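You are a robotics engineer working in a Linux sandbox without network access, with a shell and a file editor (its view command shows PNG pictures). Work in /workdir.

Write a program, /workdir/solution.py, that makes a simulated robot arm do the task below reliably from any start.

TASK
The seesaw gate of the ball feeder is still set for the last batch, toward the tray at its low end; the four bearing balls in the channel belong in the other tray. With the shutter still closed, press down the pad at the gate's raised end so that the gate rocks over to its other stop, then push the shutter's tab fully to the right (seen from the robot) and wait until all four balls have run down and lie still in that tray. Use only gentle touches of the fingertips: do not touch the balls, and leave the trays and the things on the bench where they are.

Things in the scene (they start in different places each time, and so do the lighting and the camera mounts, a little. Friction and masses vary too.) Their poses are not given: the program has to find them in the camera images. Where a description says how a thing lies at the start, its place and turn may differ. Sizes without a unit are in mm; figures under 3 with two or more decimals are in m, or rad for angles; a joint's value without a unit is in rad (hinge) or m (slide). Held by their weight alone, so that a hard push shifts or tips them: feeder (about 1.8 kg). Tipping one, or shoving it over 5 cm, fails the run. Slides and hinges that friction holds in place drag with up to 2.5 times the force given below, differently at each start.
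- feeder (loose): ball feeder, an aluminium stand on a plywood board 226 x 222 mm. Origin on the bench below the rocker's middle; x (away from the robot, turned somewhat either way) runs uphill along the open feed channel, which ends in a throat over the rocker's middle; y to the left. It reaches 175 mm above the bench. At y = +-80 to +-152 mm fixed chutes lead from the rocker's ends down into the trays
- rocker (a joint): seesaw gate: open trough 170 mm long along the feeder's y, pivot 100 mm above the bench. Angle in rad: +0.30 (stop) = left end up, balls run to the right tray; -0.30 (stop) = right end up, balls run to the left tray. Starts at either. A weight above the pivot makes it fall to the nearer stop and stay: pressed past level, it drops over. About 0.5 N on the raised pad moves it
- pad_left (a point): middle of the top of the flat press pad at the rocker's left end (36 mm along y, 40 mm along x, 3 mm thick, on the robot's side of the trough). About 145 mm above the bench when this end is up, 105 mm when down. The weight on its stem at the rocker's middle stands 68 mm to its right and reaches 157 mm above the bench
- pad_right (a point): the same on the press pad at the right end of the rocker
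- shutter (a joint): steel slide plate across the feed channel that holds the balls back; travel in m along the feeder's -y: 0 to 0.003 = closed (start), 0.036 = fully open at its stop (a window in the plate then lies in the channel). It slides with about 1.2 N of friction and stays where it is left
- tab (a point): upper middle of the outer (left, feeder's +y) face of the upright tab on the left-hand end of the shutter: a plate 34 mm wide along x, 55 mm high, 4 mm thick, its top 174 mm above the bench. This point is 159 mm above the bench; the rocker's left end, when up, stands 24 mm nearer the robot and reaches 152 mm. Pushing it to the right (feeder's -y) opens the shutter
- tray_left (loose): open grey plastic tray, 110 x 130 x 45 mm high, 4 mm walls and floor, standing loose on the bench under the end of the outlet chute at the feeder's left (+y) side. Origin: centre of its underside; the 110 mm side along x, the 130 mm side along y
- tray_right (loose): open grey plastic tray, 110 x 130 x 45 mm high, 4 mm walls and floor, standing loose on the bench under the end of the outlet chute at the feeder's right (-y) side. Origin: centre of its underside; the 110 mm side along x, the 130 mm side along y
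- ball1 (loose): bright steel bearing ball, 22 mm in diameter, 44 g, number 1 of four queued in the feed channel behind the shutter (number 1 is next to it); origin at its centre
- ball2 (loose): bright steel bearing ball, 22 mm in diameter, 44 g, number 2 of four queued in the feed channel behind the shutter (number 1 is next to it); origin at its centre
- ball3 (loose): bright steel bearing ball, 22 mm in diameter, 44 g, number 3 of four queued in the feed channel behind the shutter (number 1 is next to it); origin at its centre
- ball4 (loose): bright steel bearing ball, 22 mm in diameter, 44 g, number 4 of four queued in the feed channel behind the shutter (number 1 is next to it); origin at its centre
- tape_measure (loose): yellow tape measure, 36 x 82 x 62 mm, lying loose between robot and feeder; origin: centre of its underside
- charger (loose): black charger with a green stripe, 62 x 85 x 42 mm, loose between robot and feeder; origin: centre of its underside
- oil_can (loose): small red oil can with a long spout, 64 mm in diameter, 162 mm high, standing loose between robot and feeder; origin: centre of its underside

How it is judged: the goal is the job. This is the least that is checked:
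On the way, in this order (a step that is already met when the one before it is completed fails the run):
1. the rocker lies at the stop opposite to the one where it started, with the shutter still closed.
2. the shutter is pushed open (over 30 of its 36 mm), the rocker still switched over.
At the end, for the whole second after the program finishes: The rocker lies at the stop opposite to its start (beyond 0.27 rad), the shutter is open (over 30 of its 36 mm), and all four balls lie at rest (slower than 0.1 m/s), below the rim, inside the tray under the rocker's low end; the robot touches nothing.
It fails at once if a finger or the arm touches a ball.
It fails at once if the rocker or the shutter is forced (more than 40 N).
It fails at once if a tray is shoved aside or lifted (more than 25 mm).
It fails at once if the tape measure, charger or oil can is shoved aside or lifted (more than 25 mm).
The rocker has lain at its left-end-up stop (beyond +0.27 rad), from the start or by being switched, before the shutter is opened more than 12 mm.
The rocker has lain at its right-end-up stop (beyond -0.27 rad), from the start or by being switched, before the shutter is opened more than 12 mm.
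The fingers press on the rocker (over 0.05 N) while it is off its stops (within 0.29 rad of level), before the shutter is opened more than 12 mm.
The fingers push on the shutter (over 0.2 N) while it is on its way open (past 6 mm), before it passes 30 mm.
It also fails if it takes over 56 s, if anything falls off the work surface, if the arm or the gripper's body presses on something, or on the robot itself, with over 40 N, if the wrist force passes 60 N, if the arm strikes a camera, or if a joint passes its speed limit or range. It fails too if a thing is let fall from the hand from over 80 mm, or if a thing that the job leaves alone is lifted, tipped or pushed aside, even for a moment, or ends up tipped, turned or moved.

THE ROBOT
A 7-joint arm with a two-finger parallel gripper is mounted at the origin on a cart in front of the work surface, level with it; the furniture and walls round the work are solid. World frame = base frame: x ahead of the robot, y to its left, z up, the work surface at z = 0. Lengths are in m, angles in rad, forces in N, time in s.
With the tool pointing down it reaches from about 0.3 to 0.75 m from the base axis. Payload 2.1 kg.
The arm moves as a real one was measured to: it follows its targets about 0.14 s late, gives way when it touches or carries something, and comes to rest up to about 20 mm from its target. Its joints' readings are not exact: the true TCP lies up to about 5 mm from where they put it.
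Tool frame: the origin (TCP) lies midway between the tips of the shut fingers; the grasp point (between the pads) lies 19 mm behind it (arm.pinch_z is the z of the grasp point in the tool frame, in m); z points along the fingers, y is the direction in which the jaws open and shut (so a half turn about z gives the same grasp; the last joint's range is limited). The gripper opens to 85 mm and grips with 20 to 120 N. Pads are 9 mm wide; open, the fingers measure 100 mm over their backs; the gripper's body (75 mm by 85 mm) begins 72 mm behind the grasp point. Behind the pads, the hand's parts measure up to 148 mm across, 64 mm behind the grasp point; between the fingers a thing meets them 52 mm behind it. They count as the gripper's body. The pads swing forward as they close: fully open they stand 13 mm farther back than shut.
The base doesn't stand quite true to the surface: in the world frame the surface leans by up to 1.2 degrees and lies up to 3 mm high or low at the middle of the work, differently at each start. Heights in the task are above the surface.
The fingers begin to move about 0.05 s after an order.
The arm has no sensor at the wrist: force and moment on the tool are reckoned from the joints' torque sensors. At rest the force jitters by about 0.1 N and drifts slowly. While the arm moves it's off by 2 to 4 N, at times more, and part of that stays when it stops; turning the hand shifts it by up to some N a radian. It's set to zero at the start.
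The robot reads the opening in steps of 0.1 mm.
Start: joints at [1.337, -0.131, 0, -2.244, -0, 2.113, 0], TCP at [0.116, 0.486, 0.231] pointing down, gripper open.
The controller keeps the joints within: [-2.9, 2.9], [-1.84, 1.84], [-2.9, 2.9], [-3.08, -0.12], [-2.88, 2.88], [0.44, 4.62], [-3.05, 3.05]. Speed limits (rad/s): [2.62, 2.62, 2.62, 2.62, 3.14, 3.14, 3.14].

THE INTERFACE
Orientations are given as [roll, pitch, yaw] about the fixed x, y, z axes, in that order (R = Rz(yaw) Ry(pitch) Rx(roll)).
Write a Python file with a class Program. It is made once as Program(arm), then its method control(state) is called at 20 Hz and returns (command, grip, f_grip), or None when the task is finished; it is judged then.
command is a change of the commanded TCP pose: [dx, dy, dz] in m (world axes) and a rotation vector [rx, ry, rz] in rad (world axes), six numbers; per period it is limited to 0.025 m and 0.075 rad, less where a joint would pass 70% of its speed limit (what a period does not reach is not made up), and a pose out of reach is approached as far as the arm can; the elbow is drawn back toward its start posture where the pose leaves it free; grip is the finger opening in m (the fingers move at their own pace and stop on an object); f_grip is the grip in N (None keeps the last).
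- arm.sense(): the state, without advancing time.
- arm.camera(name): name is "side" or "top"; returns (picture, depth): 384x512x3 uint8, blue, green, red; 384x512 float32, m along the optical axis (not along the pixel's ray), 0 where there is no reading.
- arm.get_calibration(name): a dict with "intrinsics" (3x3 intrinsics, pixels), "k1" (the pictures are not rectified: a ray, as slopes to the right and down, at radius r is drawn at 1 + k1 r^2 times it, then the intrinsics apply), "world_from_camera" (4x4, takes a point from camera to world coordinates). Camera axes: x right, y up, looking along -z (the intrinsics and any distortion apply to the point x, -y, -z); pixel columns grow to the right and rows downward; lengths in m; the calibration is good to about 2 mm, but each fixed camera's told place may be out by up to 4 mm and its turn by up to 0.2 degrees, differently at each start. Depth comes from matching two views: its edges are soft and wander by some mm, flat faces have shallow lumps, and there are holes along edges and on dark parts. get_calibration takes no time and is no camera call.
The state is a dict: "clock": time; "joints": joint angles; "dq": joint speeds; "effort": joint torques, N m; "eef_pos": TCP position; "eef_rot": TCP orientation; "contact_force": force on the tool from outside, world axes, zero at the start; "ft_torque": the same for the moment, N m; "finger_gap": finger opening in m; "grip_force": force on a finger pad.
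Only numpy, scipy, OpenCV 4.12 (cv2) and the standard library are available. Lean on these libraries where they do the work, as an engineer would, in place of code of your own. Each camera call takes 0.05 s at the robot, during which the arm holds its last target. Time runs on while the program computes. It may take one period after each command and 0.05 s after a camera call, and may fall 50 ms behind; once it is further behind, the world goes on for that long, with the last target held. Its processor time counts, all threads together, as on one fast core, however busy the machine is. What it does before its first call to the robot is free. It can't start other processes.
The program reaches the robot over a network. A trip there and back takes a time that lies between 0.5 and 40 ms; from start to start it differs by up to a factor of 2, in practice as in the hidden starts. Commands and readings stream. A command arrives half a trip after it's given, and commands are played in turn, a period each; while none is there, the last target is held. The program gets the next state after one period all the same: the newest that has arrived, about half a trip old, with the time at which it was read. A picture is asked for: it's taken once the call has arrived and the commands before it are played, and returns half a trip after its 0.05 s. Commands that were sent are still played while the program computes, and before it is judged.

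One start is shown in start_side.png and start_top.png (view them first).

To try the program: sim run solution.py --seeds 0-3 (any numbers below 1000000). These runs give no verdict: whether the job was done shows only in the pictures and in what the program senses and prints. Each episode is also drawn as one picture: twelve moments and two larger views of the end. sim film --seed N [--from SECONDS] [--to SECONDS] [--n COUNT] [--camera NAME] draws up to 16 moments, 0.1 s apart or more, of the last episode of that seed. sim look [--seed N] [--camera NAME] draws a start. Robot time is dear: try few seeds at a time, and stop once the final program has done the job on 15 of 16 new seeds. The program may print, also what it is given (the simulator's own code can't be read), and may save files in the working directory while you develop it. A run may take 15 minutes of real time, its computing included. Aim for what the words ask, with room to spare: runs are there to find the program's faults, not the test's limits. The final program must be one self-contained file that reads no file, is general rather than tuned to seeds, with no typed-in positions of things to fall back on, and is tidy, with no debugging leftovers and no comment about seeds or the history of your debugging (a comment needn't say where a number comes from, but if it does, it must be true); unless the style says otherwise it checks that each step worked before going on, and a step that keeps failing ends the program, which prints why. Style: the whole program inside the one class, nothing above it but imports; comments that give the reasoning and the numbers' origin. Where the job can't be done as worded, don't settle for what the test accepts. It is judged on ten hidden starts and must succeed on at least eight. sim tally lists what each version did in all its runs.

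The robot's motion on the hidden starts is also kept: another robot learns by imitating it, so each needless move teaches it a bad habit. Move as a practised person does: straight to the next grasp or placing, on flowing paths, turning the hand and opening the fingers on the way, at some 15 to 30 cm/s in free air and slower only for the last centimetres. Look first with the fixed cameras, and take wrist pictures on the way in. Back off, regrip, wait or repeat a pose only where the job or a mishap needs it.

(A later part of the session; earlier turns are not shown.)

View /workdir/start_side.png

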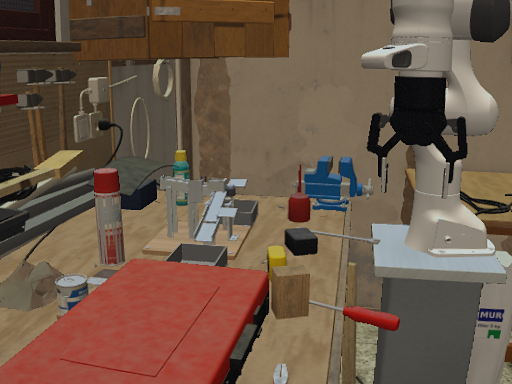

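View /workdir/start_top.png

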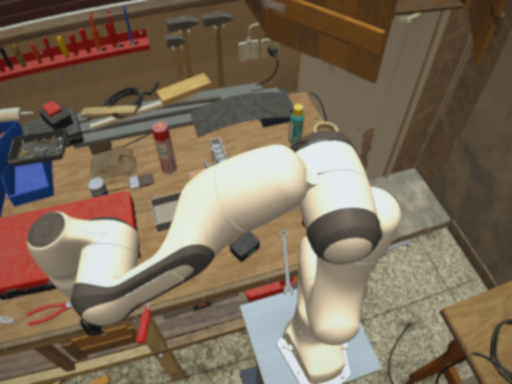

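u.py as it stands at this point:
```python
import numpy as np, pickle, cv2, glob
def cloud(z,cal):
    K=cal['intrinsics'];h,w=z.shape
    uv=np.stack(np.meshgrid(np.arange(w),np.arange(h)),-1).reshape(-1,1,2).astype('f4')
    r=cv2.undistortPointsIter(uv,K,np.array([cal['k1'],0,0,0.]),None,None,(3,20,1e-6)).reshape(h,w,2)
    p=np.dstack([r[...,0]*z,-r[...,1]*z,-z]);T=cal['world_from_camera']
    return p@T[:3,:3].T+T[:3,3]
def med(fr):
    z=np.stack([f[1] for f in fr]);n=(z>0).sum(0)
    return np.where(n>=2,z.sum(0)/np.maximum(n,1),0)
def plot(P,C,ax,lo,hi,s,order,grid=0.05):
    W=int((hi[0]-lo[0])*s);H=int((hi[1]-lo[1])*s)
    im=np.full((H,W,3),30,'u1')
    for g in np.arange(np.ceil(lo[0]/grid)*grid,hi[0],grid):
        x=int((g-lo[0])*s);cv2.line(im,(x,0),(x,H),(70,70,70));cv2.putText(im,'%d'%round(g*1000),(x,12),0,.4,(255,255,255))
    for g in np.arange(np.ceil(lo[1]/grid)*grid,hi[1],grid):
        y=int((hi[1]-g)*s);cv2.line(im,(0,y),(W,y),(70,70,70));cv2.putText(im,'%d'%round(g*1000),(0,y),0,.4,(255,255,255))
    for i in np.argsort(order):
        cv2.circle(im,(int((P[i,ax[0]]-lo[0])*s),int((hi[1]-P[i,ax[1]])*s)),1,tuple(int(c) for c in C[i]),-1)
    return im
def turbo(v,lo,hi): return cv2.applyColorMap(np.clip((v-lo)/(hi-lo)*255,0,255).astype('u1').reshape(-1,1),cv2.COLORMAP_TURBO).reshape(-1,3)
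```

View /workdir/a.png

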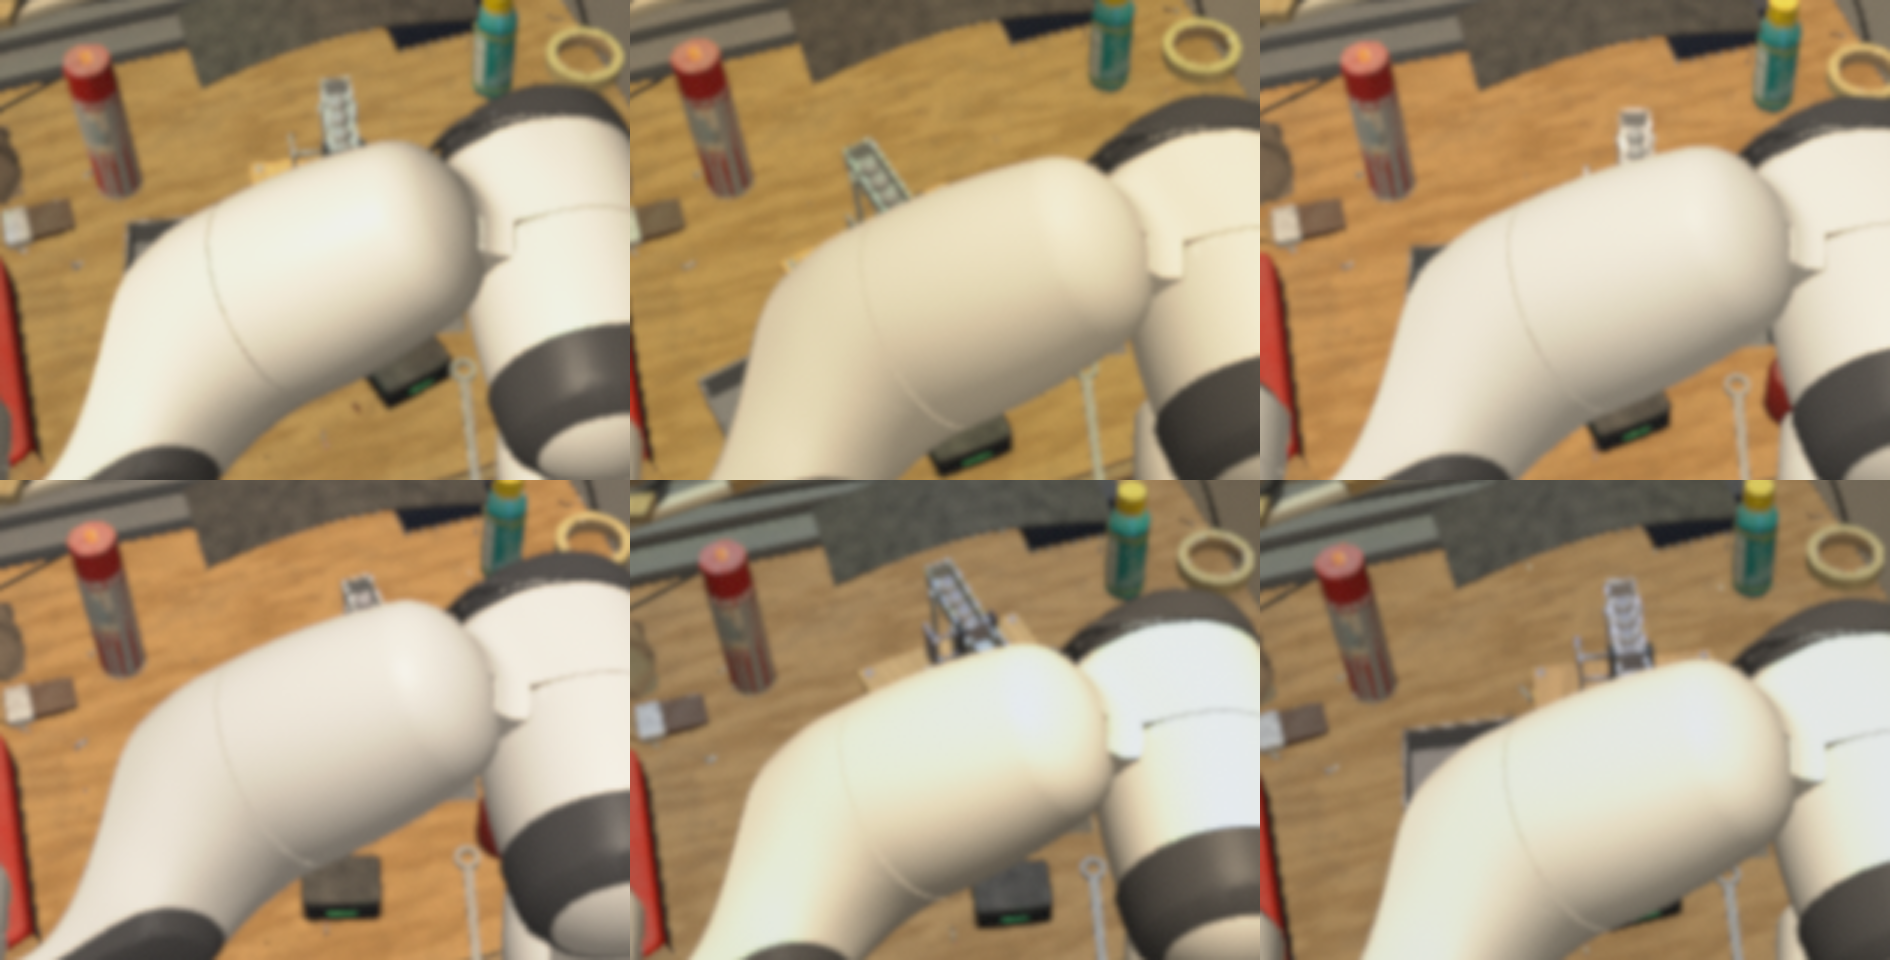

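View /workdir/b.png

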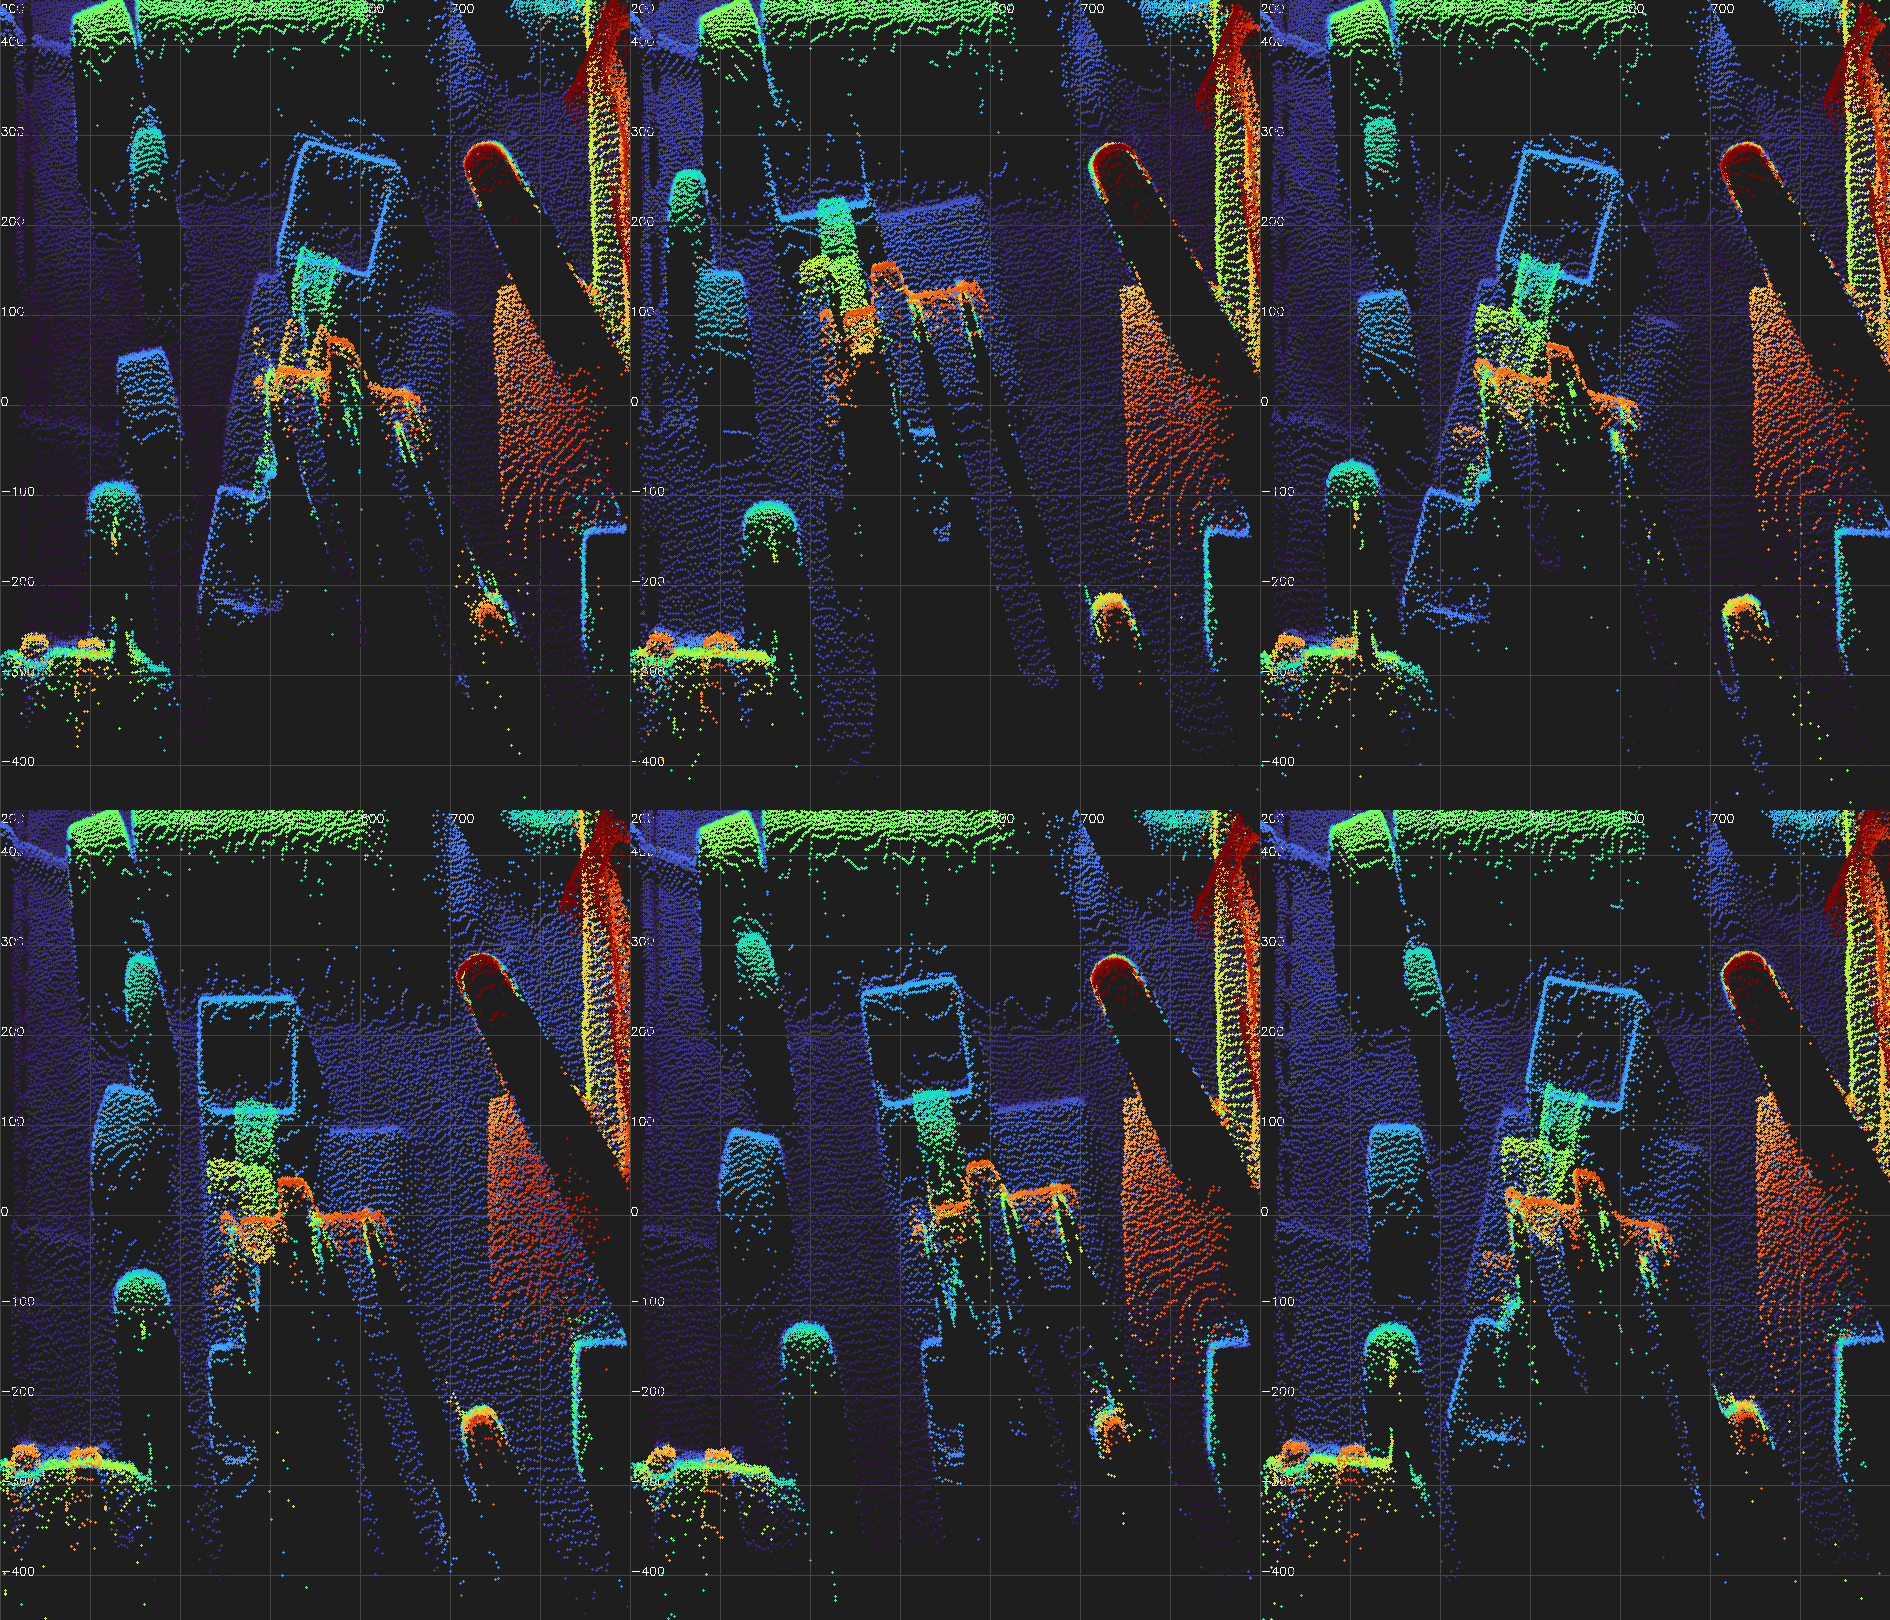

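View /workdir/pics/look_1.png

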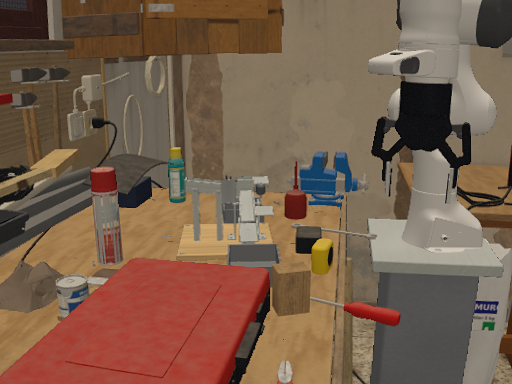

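```bash
cd /workdir; cat > al.py <<'E'
from u import *
from scipy.spatial import cKDTree
from scipy.optimize import least_squares
from scipy import ndimage as ni
fs=sorted(glob.glob('d/cap*'))
init=[(.515,.025,-.23),(.445,.085,.2),(.487,.018,-.24),(.487,-.017,0),(.56,-.008,.15),(.518,-.002,-.2)]
def Rz(a): return np.array([[np.cos(a),-np.sin(a),0],[np.sin(a),np.cos(a),0],[0,0,1]])
Ps=[];Cs=[];cams=[]
for f in fs:
    d=pickle.load(open(f,'rb'))
    z=med(d['side']);G=cloud(z,d['side_cal'])
    rng=ni.maximum_filter(z,3)-ni.minimum_filter(z,3)
    ok=(z>0)&(rng<.03)
    P=G[ok];C=d['side'][0][0][ok]
    m=(abs(P[:,0]-.5)<.25)&(abs(P[:,1])<.3)&(abs(P[:,2])<.02);Q=P[m]
    A=np.c_[Q[:,:2],np.ones(len(Q))]
    c=least_squares(lambda c:A@c-Q[:,2],[0,0,0],loss='cauchy',f_scale=.001).x
    print(c, c@[.5,0,1])
    n=np.array([-c[0],-c[1],1]);n/=np.linalg.norm(n);ex=np.cross([0,1,0],n);ex/=np.linalg.norm(ex);R=np.c_[ex,np.cross(n,ex),n]
    P=(P-[0,0,c[2]])@R
    Ps.append(P);Cs.append(C)
def loc(P,p): return (P-[p[0],p[1],0])@Rz(p[2])
def sel(L): return (L[:,0]>-.03)&(L[:,0]<.17)&(L[:,1]>-.03)&(L[:,1]<.16)&(L[:,2]>.05)&(L[:,2]<.2)&((L[:,0]>.03)|(L[:,1]>.095))
poses=[np.array(p) for p in init]
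for it in range(3):
  for i in range(6):
    if i==3: continue
    ref=np.vstack([loc(Ps[j],poses[j]) for j in ([3] if it==0 else range(6)) if j!=i]);t=cKDTree(ref)
    Q=Ps[i][sel(loc(Ps[i],poses[i]))]
    poses[i]=least_squares(lambda p:t.query(loc(Q,p))[0],poses[i],loss='cauchy',f_scale=.003,x_scale=[1,1,10],diff_step=1e-3).x
print(np.round(poses,4))
for name,idx in (('a',[1,2,3,5]),('b',[0,4])):
    L=np.vstack([loc(Ps[i],poses[i]) for i in idx]);C=np.vstack([Cs[i] for i in idx])
    m=(L[:,0]>-.1)&(L[:,0]<.2)&(abs(L[:,1])<.17)&(L[:,2]>.005)&(L[:,2]<.2);L=L[m];C=C[m]
    s=3000
    a=plot(L,turbo(L[:,2],0,.18),(0,1),(-.1,-.17),(.2,.17),s,L[:,2],.02)
    b=plot(L,turbo(L[:,1],-.1,.16),(0,2),(-.1,0),(.24,.19),s,L[:,1],.02)
    c=plot(L,turbo(L[:,0],-.07,.16),(1,2),(-.17,0),(.17,.19),s,-L[:,0],.02)
    w=min(b.shape[1],c.shape[1]);r=np.vstack([b[:,:w],c[:,:w]]);a=np.vstack([a,np.zeros((r.shape[0]-a.shape[0],a.shape[1],3),'u1')])
    cv2.imwrite(name+'.png',np.hstack([a,r]))
E
python3 al.py
```

View /workdir/a.png

View /workdir/b.png

```text
[ 0.00392448  0.01857513 -0.00947494] -0.007512704107336543
[-0.01683732 -0.00360492  0.00919461] 0.0007759529790567696
[-0.00734947  0.00997797 -0.00104075] -0.004715490020229529
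[ 0.02349131 -0.00102054 -0.00962335] 0.0021223056630136038
[-0.00067195  0.01514238 -0.00325793] -0.003593906408452049
[-0.01182158 -0.00263373  0.00749211] 0.0015813234804719668
[[ 5.252e-01  2.980e-02 -2.489e-01]
 [ 4.487e-01  9.120e-02  1.877e-01]
 [ 4.787e-01  2.400e-02 -2.825e-01]
 [ 4.870e-01 -1.700e-02  0.000e+00]
 [ 5.526e-01 -9.000e-04  1.158e-01]
 [ 5.101e-01  5.000e-04 -2.449e-01]]
```

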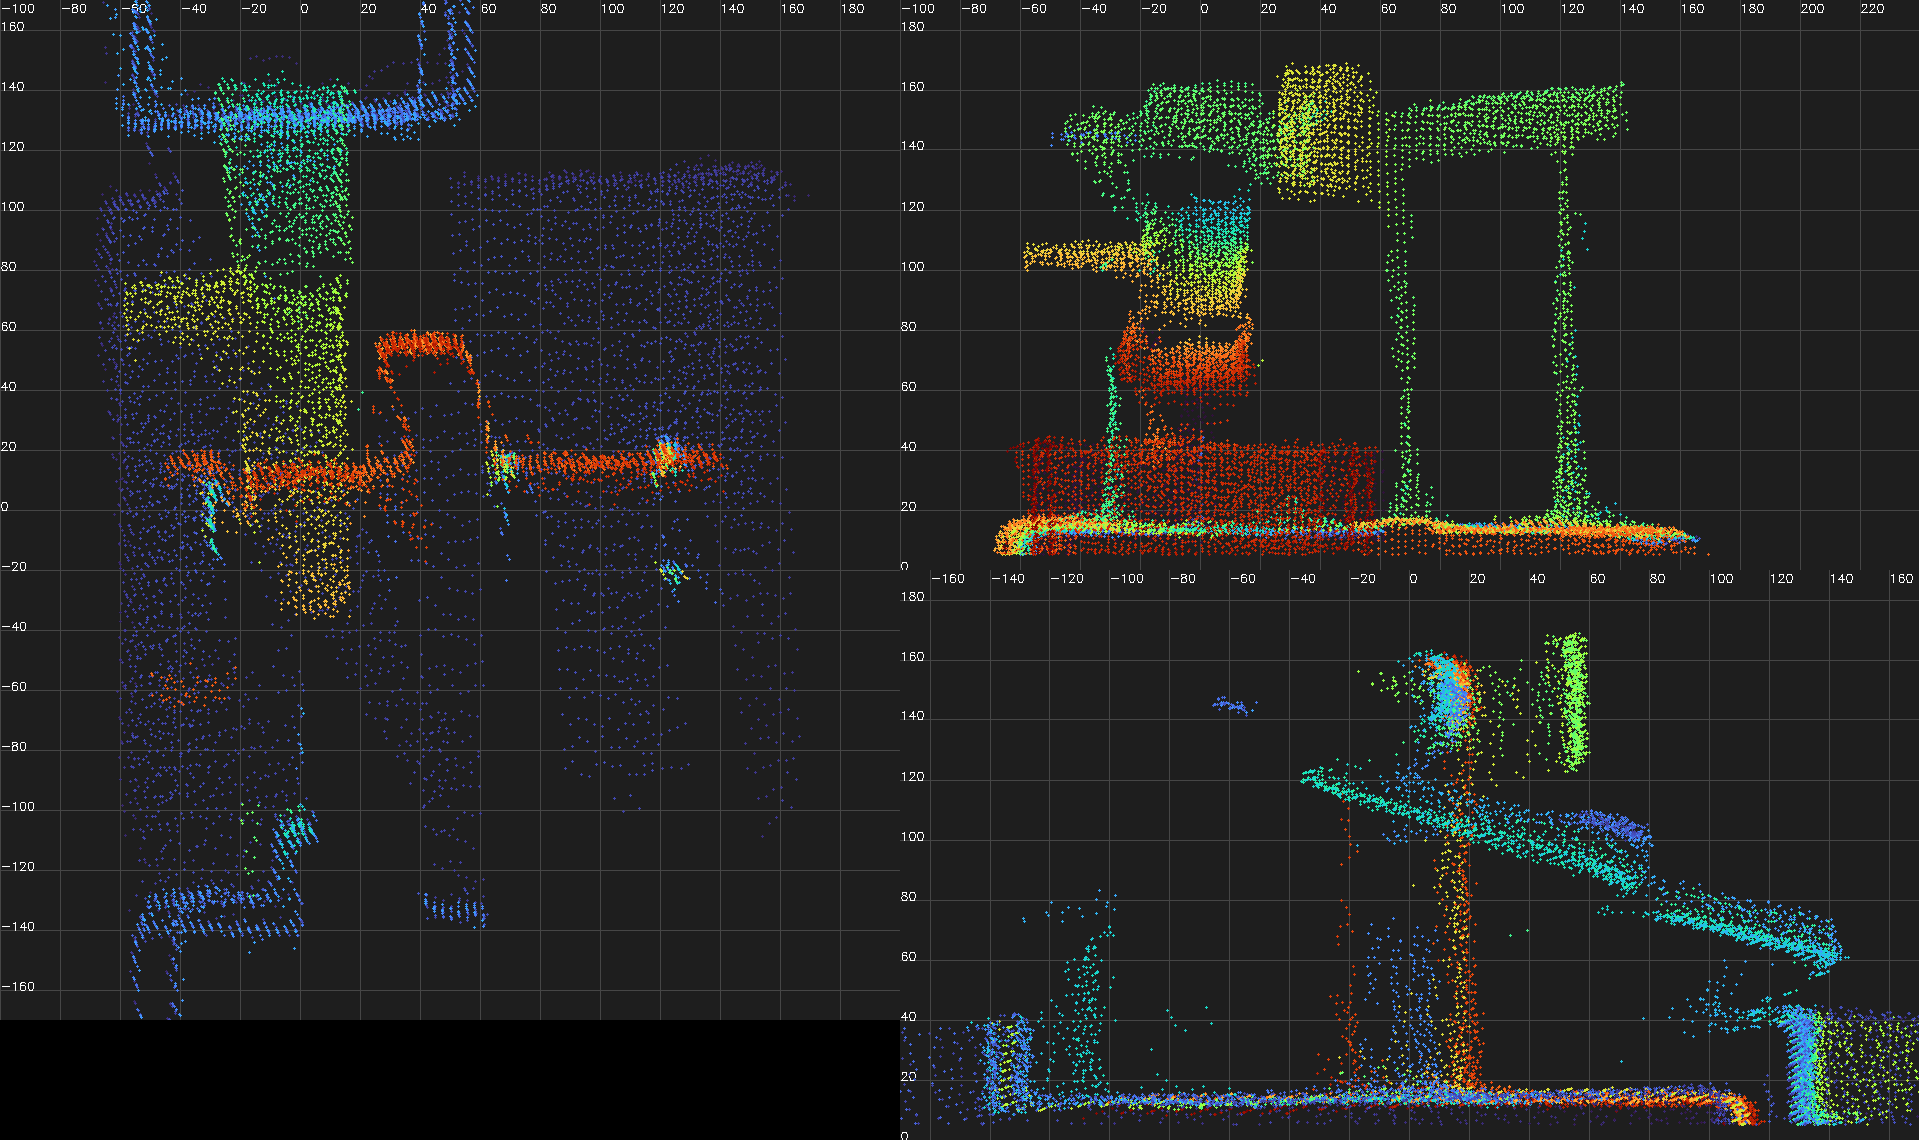

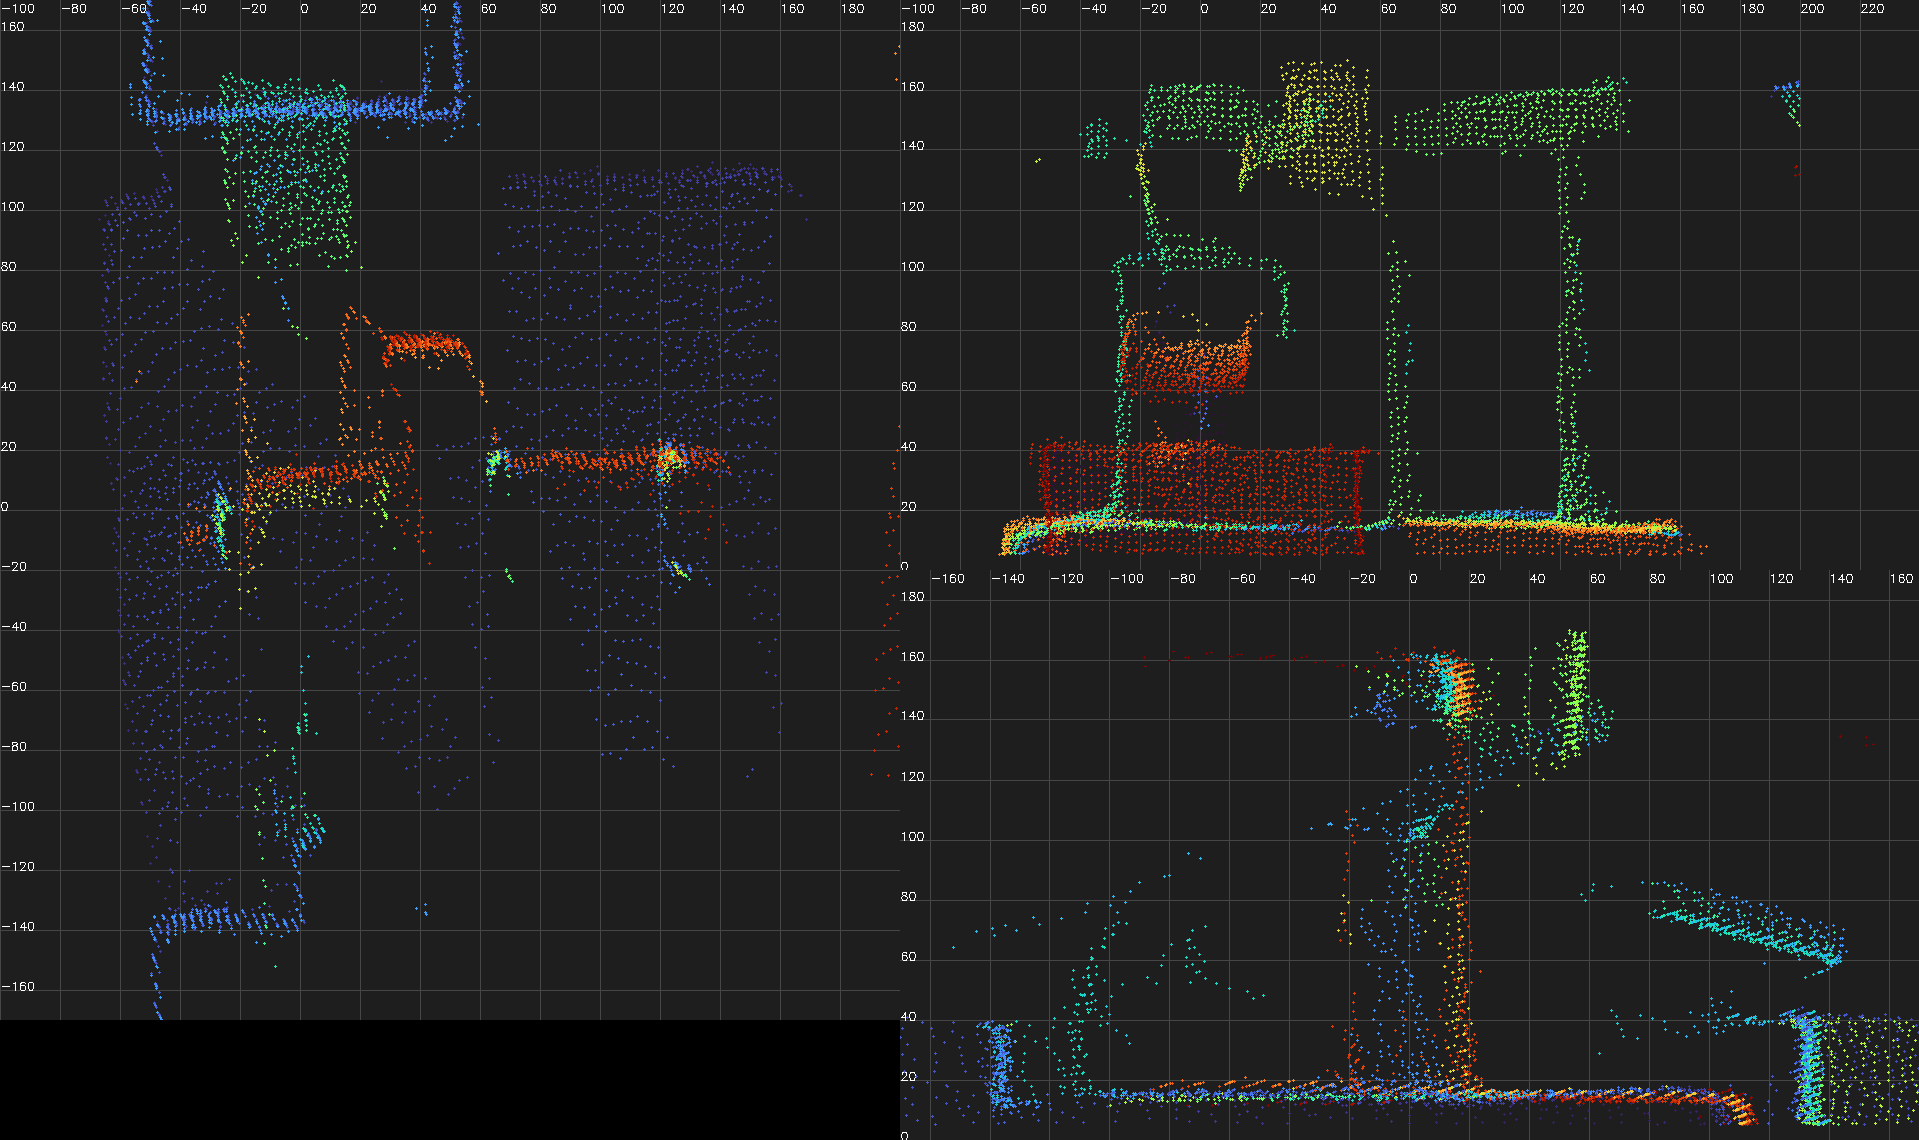

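```bash
cd /workdir; sed -i 's/(.487,-.017,0)/(.486,-.017,0.04)/' al.py; python3 al.py
```

View /workdir/a.png

```text
[ 0.00392448  0.01857513 -0.00947494] -0.007512704107336543
[-0.01683732 -0.00360492  0.00919461] 0.0007759529790567696
[-0.00734947  0.00997797 -0.00104075] -0.004715490020229529
[ 0.02349131 -0.00102054 -0.00962335] 0.0021223056630136038
[-0.00067195  0.01514238 -0.00325793] -0.003593906408452049
[-0.01182158 -0.00263373  0.00749211] 0.0015813234804719668
[[ 5.244e-01  2.950e-02 -2.018e-01]
 [ 4.480e-01  9.100e-02  2.271e-01]
 [ 4.778e-01  2.360e-02 -2.349e-01]
 [ 4.860e-01 -1.700e-02  4.000e-02]
 [ 5.520e-01 -1.100e-03  1.582e-01]
 [ 5.092e-01  2.000e-04 -1.988e-01]]
```

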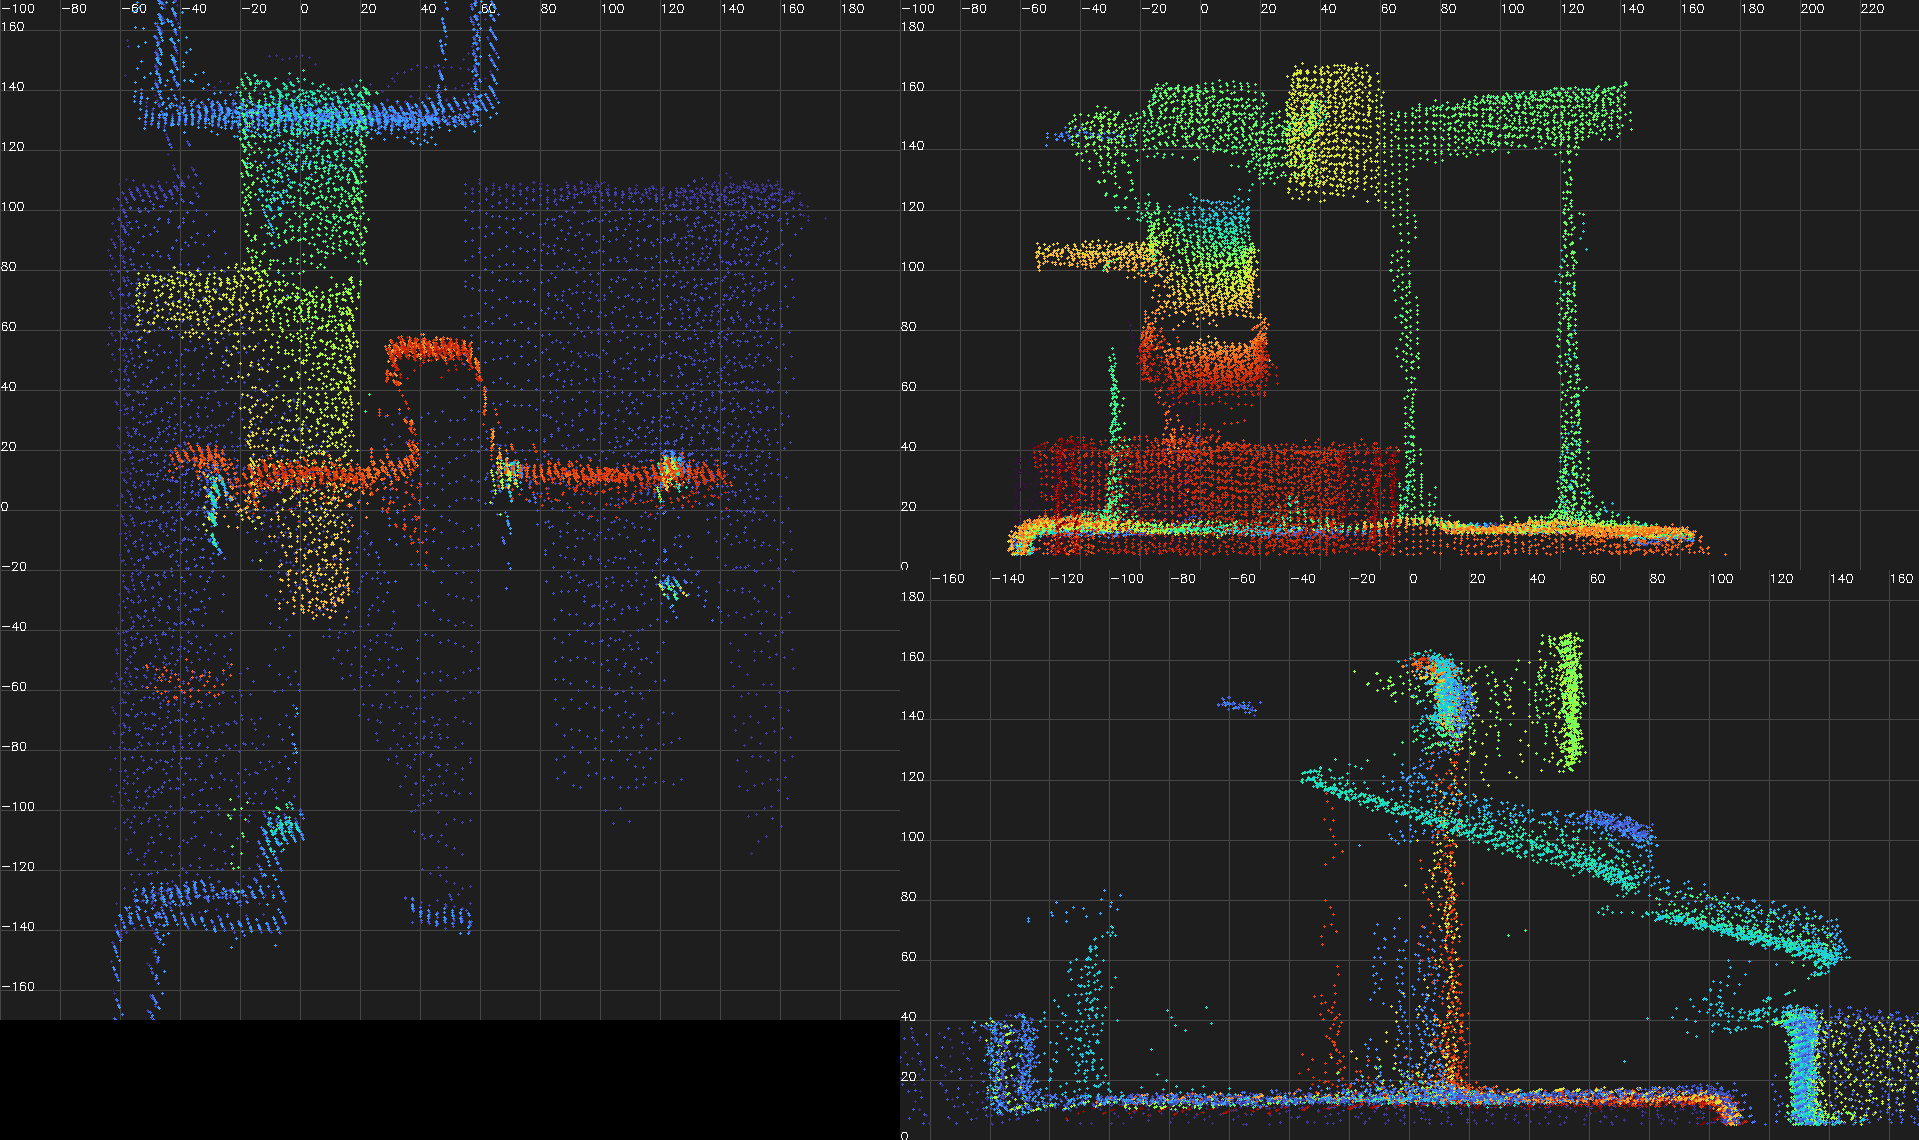

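```bash
cd /workdir; cat > solution.py <<'E'
import cv2
import numpy as np
from scipy import ndimage
from scipy.optimize import least_squares
from scipy.spatial import cKDTree
from scipy.spatial.transform import Rotation


class Program:
    DT = 0.05
    LAG = 3
    PAD_X, PAD_Y = -0.038, 0.064
    TAB_X, TAB_Y = 0.044, 0.056
    FINGER = 0.0075
    CLEAR = 0.205

    class Failed(Exception):
        pass

    def __init__(self, arm):
        self.arm = arm
        self.model = np.vstack([
            self.face((27, 56, 123), (32, 0, 0), (0, 0, 46)),
            self.face((-17, 14.5, 138), (43, 0, 0), (0, 0, 24)),
            self.face((62, 14.5, 135), (79, 0, 8), (0, 0, 19)),
            self.face((65, 15, 50), (8, 0, 0), (0, 0, 85)),
            self.face((118, 15, 50), (8, 0, 0), (0, 0, 90)),
            self.face((-20, 84, 76), (40, 0, 0), (0, 61, -16)),
            self.face((-20, 84, 76), (0, 0, 12), (0, 61, -16)),
            self.face((20, 84, 76), (0, 0, 12), (0, 61, -16))])
        self.tree = cKDTree(self.model)
        self.cal = arm.get_calibration("side")
        pixels = np.dstack(np.meshgrid(np.arange(512.), np.arange(384.))).reshape(-1, 1, 2)
        self.dist = np.array([self.cal["k1"], 0, 0, 0])
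        slopes = cv2.undistortPoints(pixels, self.cal["intrinsics"], self.dist).reshape(384, 512, 2)
        self.eye = self.cal["world_from_camera"][:3, 3]
        self.view = self.cal["world_from_camera"][:3, :3] * [1, -1, -1]
        self.rays = np.dstack([slopes, np.ones((384, 512))]) @ self.view.T
        self.steps = self.job()

    @staticmethod
    def face(corner, u, v, pitch=2.0):
        a, b = (np.linspace(0, 1, int(np.linalg.norm(e) / pitch) + 1) for e in (u, v))
        return (corner + a[:, None, None] * u + b[:, None] * v).reshape(-1, 3) / 1000

    def depth(self, frames):
        stack = np.stack([self.arm.camera("side")[1] for _ in range(frames)])
        return stack.sum(0) / np.maximum((stack > 0).sum(0), 1, dtype=np.float32)

    def cloud(self, depth):
        box = np.ones((3, 3), np.uint8)
        solid = (depth > 0) & (cv2.morphologyEx(depth, cv2.MORPH_GRADIENT, box) < 0.03)
        return self.eye + self.rays[solid] * depth[solid, None]

    def locate(self, depth):
        points = self.cloud(depth)
        low, size = np.array([0.2, -0.4, 0.0]), np.array([0.75, 0.85, 0.2])
        points = points[np.all((points[:, :2] > low[:2]) & (points[:, :2] < (low + size)[:2]), 1)]
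        bench = points[(abs(points[:, 2]) < 0.02) & (points[:, 0] < 0.75)][::4]
        design = np.c_[bench[:, :2], np.ones(len(bench))]
        plane = np.zeros(3)
        for scale in (0.004, 0.001):
            plane = least_squares(lambda c: design @ c - bench[:, 2], plane, lambda c: design,
                                  loss="cauchy", f_scale=scale).x
        lean = Rotation.from_rotvec([plane[1], -plane[0], 0]).as_matrix()
        points = (points - [0, 0, plane[2]]) @ lean
        points = points[(points[:, 2] > 0.05) & (points[:, 2] < 0.18)]

        cell = 0.005
        grid = np.zeros((size / cell).astype(int) + 8, np.float32)
        grid[tuple(np.rint((points - low) / cell).astype(int).T)] = 1
        grid = ndimage.maximum_filter(grid, 3) + ndimage.uniform_filter(grid, 3)
        grid = np.ascontiguousarray(grid.transpose(2, 0, 1))
        first, span = np.rint(([0.33, -0.2] - low[:2]) / cell).astype(int), (78, 84)
        best = (0, None)
        for yaw in np.arange(-0.6, 0.61, 0.05):
            cells = np.rint(self.model[::17] @ self.turn(yaw).T / cell).astype(int) + [*first, 0]
            score = sum(grid[k, i:i + span[0], j:j + span[1]] for i, j, k in cells)
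            if score.max() > best[0]:
                at = np.unravel_index(score.argmax(), span)
                best = (score.max(), np.r_[low[:2] + (first + at) * cell, yaw])
        pose = best[1]

        def local(p, pts):
            return (pts - [p[0], p[1], 0]) @ self.turn(p[2])

        near = points[self.tree.query(local(pose, points), distance_upper_bound=0.012)[0] < 1]
        pose = pose + least_squares(lambda d: self.tree.query(local(pose + d, near))[0], np.zeros(3),
                                    loss="cauchy", f_scale=0.003, x_scale=[0.01, 0.01, 0.1], ftol=1e-4).x
        self.match = np.mean(cKDTree(local(pose, near)).query(self.model[::5])[0] < 0.006)
        self.origin = lean @ [pose[0], pose[1], 0] + [0, 0, plane[2]]
        self.axes = lean @ self.turn(pose[2])
        self.yaw = pose[2]

    @staticmethod
    def turn(yaw):
        return Rotation.from_euler("z", yaw).as_matrix()

    def pixels(self, local):
        seen = (self.origin + local @ self.axes.T - self.eye) @ self.view
        uv = cv2.projectPoints(seen, np.zeros(3), np.zeros(3), self.cal["intrinsics"], self.dist)[0]
        u, v = np.rint(uv.reshape(-1, 2)).astype(int).T
        return (v, u), seen[:, 2]

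    def beyond(self, depth, local):
        at, expected = self.pixels(local)
        return (depth[at] - expected)[depth[at] > 0]

    def raised_end(self, depth):
        gap = self.beyond(depth, self.face((-9, 35, 98), (18, 0, 0), (0, 35, -10.8)))
        self.rk = len(gap), np.mean(abs(gap) < 0.012), np.mean(gap > 0.02)
        if np.mean(abs(gap) < 0.012) > 0.7:
            return -1
        return 1 if np.mean(gap > 0.02) > 0.6 else 0

    def world(self, local):
        return self.origin + self.axes @ local + self.shift

    def tip(self):
        return (self.state["eef_pos"] - self.shift - self.origin) @ self.axes

    def control(self, state):
        self.state = state
        try:
            return next(self.steps, None)
        except self.Failed as why:
            print("Stopped:", why)
            return None

    def step(self, point, attitude=None):
        if attitude is not None:
            self.attitude = attitude
        self.trail.append(point)
        error = self.trail[-2 - self.LAG] - self.state["eef_pos"]
        self.bias = np.clip(self.bias + self.gain * error, -0.03, 0.03)
        move = np.clip(point + self.bias - self.target, -0.02, 0.02)
        self.target = self.target + move
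        spin = (self.attitude * self.target_attitude.inv()).as_rotvec()
        self.target_attitude = self.attitude
        return np.r_[move, spin], 0.0, 20.0

    def glide(self, legs, attitude=None, end_speed=0.0):
        """legs: (corner, speed on the way to it, rounding radius)"""
        corners = [self.trail[-1]] + [self.world(np.array(leg[0])) for leg in legs]
        path, cap = [corners[0]], [self.speed]
        for i, (_, speed, radius) in enumerate(legs, 1):
            here = corners[i]
            if radius:
                a, b = (here + (c - here) * min(radius / np.linalg.norm(c - here), 1)
                        for c in (path[-1], corners[i + 1]))
            else:
                a = here
            n = int(np.linalg.norm(a - path[-1]) / 0.001)
            path += list(np.linspace(path[-1], a, n + 1)[1:])
            cap += [speed] * n
            if radius:
                t = np.linspace(0, 1, 40)[1:, None]
                path += list((1 - t) ** 2 * a + 2 * t * (1 - t) * here + t ** 2 * b)
                cap += [speed] * len(t)
        path, cap = np.array(path), np.array(cap)
        chord = np.diff(path, axis=0)
        ds = np.linalg.norm(chord, axis=1)
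        bend = np.linalg.norm(np.diff(chord / ds[:, None], axis=0), axis=1) / ds[1:]
        accel = 0.5
        cap[1:-1] = np.minimum(cap[1:-1], np.sqrt(1.5 * accel / (bend + 1e-9)))
        cap[-1] = end_speed
        s = np.r_[0, np.cumsum(ds)]
        v = np.sqrt(np.min(cap ** 2 + 2 * accel * abs(s[:, None] - s), axis=1))
        time = np.r_[0, np.cumsum(2 * ds / (v[1:] + v[:-1]))]
        start = self.attitude
        spin = np.zeros(3) if attitude is None else (attitude * start.inv()).as_rotvec()
        for t in np.linspace(0, time[-1], int(np.ceil(time[-1] / self.DT)) + 1)[1:]:
            share = (1 - np.cos(np.pi * min(t / (0.7 * time[-1]), 1))) / 2
            yield self.step(np.array([np.interp(t, time, c) for c in path.T]),
                            Rotation.from_rotvec(share * spin) * start)
        self.speed = end_speed

    def hold(self, seconds):
        for _ in range(round(seconds / self.DT)):
            yield self.step(self.trail[-1])

    def job(self):
        depth = self.depth(3)
        self.locate(depth)
        side = self.raised_end(depth)
        print(self.origin, self.yaw, self.match, side, self.rk)
        self.shift = np.array([0, 0, -0.6 * self.origin[2]])
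        self.target = self.state["eef_pos"].copy()
        self.trail = [self.target] * (self.LAG + 1)
        self.attitude = self.target_attitude = Rotation.from_euler("xyz", self.state["eef_rot"])
        self.bias, self.speed, self.gain = np.zeros(3), 0.0, 0.12
        down = Rotation.from_euler("xyz", [np.pi, 0, self.yaw])
        x, y = self.PAD_X, side * self.PAD_Y
        self.phase = 'go'
        yield from self.glide([((x, y, 0.225), 0.28, 0.055), ((x, y, 0.160), 0.12, 0), ((x, y, 0.116), 0.05, 0)], down)
        self.phase = 'pressed'
        yield from self.hold(0.2)
        self.snap('press')
        self.phase = 'over'
        yield from self.glide([((x, y, 0.215), 0.2, 0.04), ((self.TAB_X, 0.088, 0.215), 0.2, 0.035), ((self.TAB_X, 0.088, 0.157), 0.12, 0)])
        yield from self.hold(0.4)
        self.snap('pre')
        print(self.raised_end(self.depth(1)), self.rk)
        self.phase = 'push'
        yield from self.glide([((self.TAB_X, 0.020 + self.FINGER - .004, 0.157), 0.03, 0)])
        yield from self.hold(0.3)
        self.snap('pushed')
        self.phase = 'back'
        yield from self.glide([((self.TAB_X, 0.055, 0.165), 0.1, 0.015), ((self.TAB_X, 0.06, 0.24), 0.2, 0)])
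        for i in range(12):
            self.snap('w%d' % i)
            yield from self.hold(0.2)
E
cat > dev.py <<'E'
# builds a logging copy of solution.py
src=open('solution.py').read()
src+='''

import pickle, os
Base=Program
class Spy:
    def __init__(s,arm,log): s.a=arm; s.log=log
    def __getattr__(s,k): return getattr(s.a,k)
    def camera(s,n):
        r=s.a.camera(n); s.log['img'].append((len(s.log['st']),n,r)); return r
class Program(Base):
    def __init__(s,arm):
        s.log={'st':[],'img':[],'snap':{}}; s.raw=arm; s.phase=''
        Base.__init__(s,Spy(arm,s.log))
    def snap(s,name):
        s.log['snap'][name]=(s.state,s.raw.camera('side'),s.raw.camera('top'))
    def control(s,st):
        r=Base.control(s,st)
        if hasattr(s,'trail'): s.log['st'].append(dict(st,ref=s.trail[-1],target=s.target,bias=s.bias,phase=s.phase,shift=s.shift))
        if r is None:
            for k in ('origin','axes','yaw'): s.log[k]=getattr(s,k,None)
            for c in ('side','top'): s.log[c+'_cal']=s.raw.get_calibration(c)
            f='d/run_%05d.pkl'%(int(s.cal['world_from_camera'][0,3]*1e6)%100000)
            pickle.dump(s.log,open(f,'wb')); print(f)
        return r
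'''
open('trial.py','w').write(src)
E
cat > t.py <<'E'
from u import *
from solution import Program
import time
class A:
    def __init__(s,d): s.d=d; s.i=0
    def get_calibration(s,n): return s.d[n+'_cal']
    def camera(s,n): s.i+=1; return s.d[n][s.i%3]
for f in sorted(glob.glob('d/cap*')):
    p=Program(A(pickle.load(open(f,'rb'))));t=time.time();z=p.depth(3);p.locate(z)
    print(p.origin.round(4),round(p.yaw,3),round(p.match,2),p.raised_end(z),p.rk,time.time()-t)
E
OMP_NUM_THREADS=1 python3 t.py
```

```text
[ 0.5254  0.0268 -0.0068] -0.209 0.79 1 (177, np.float64(0.02824858757062147), np.float64(0.9152542372881356)) 0.11144423484802246
[0.4519 0.0889 0.0014] 0.236 0.85 -1 (190, np.float64(1.0), np.float64(0.0)) 0.10571408271789551
[ 0.4773  0.0213 -0.0046] -0.246 0.8 0 (190, np.float64(0.2894736842105263), np.float64(0.0)) 0.09533214569091797
[ 0.4876 -0.0195  0.0018] 0.039 0.89 -1 (190, np.float64(0.8578947368421053), np.float64(0.0)) 0.09908747673034668
[ 0.5533 -0.0032 -0.0034] 0.158 0.82 1 (156, np.float64(0.00641025641025641), np.float64(0.9615384615384616)) 0.09834122657775879
[ 0.5101 -0.0013  0.0014] -0.205 0.83 -1 (190, np.float64(0.7473684210526316), np.float64(0.0)) 0.09063315391540527
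```

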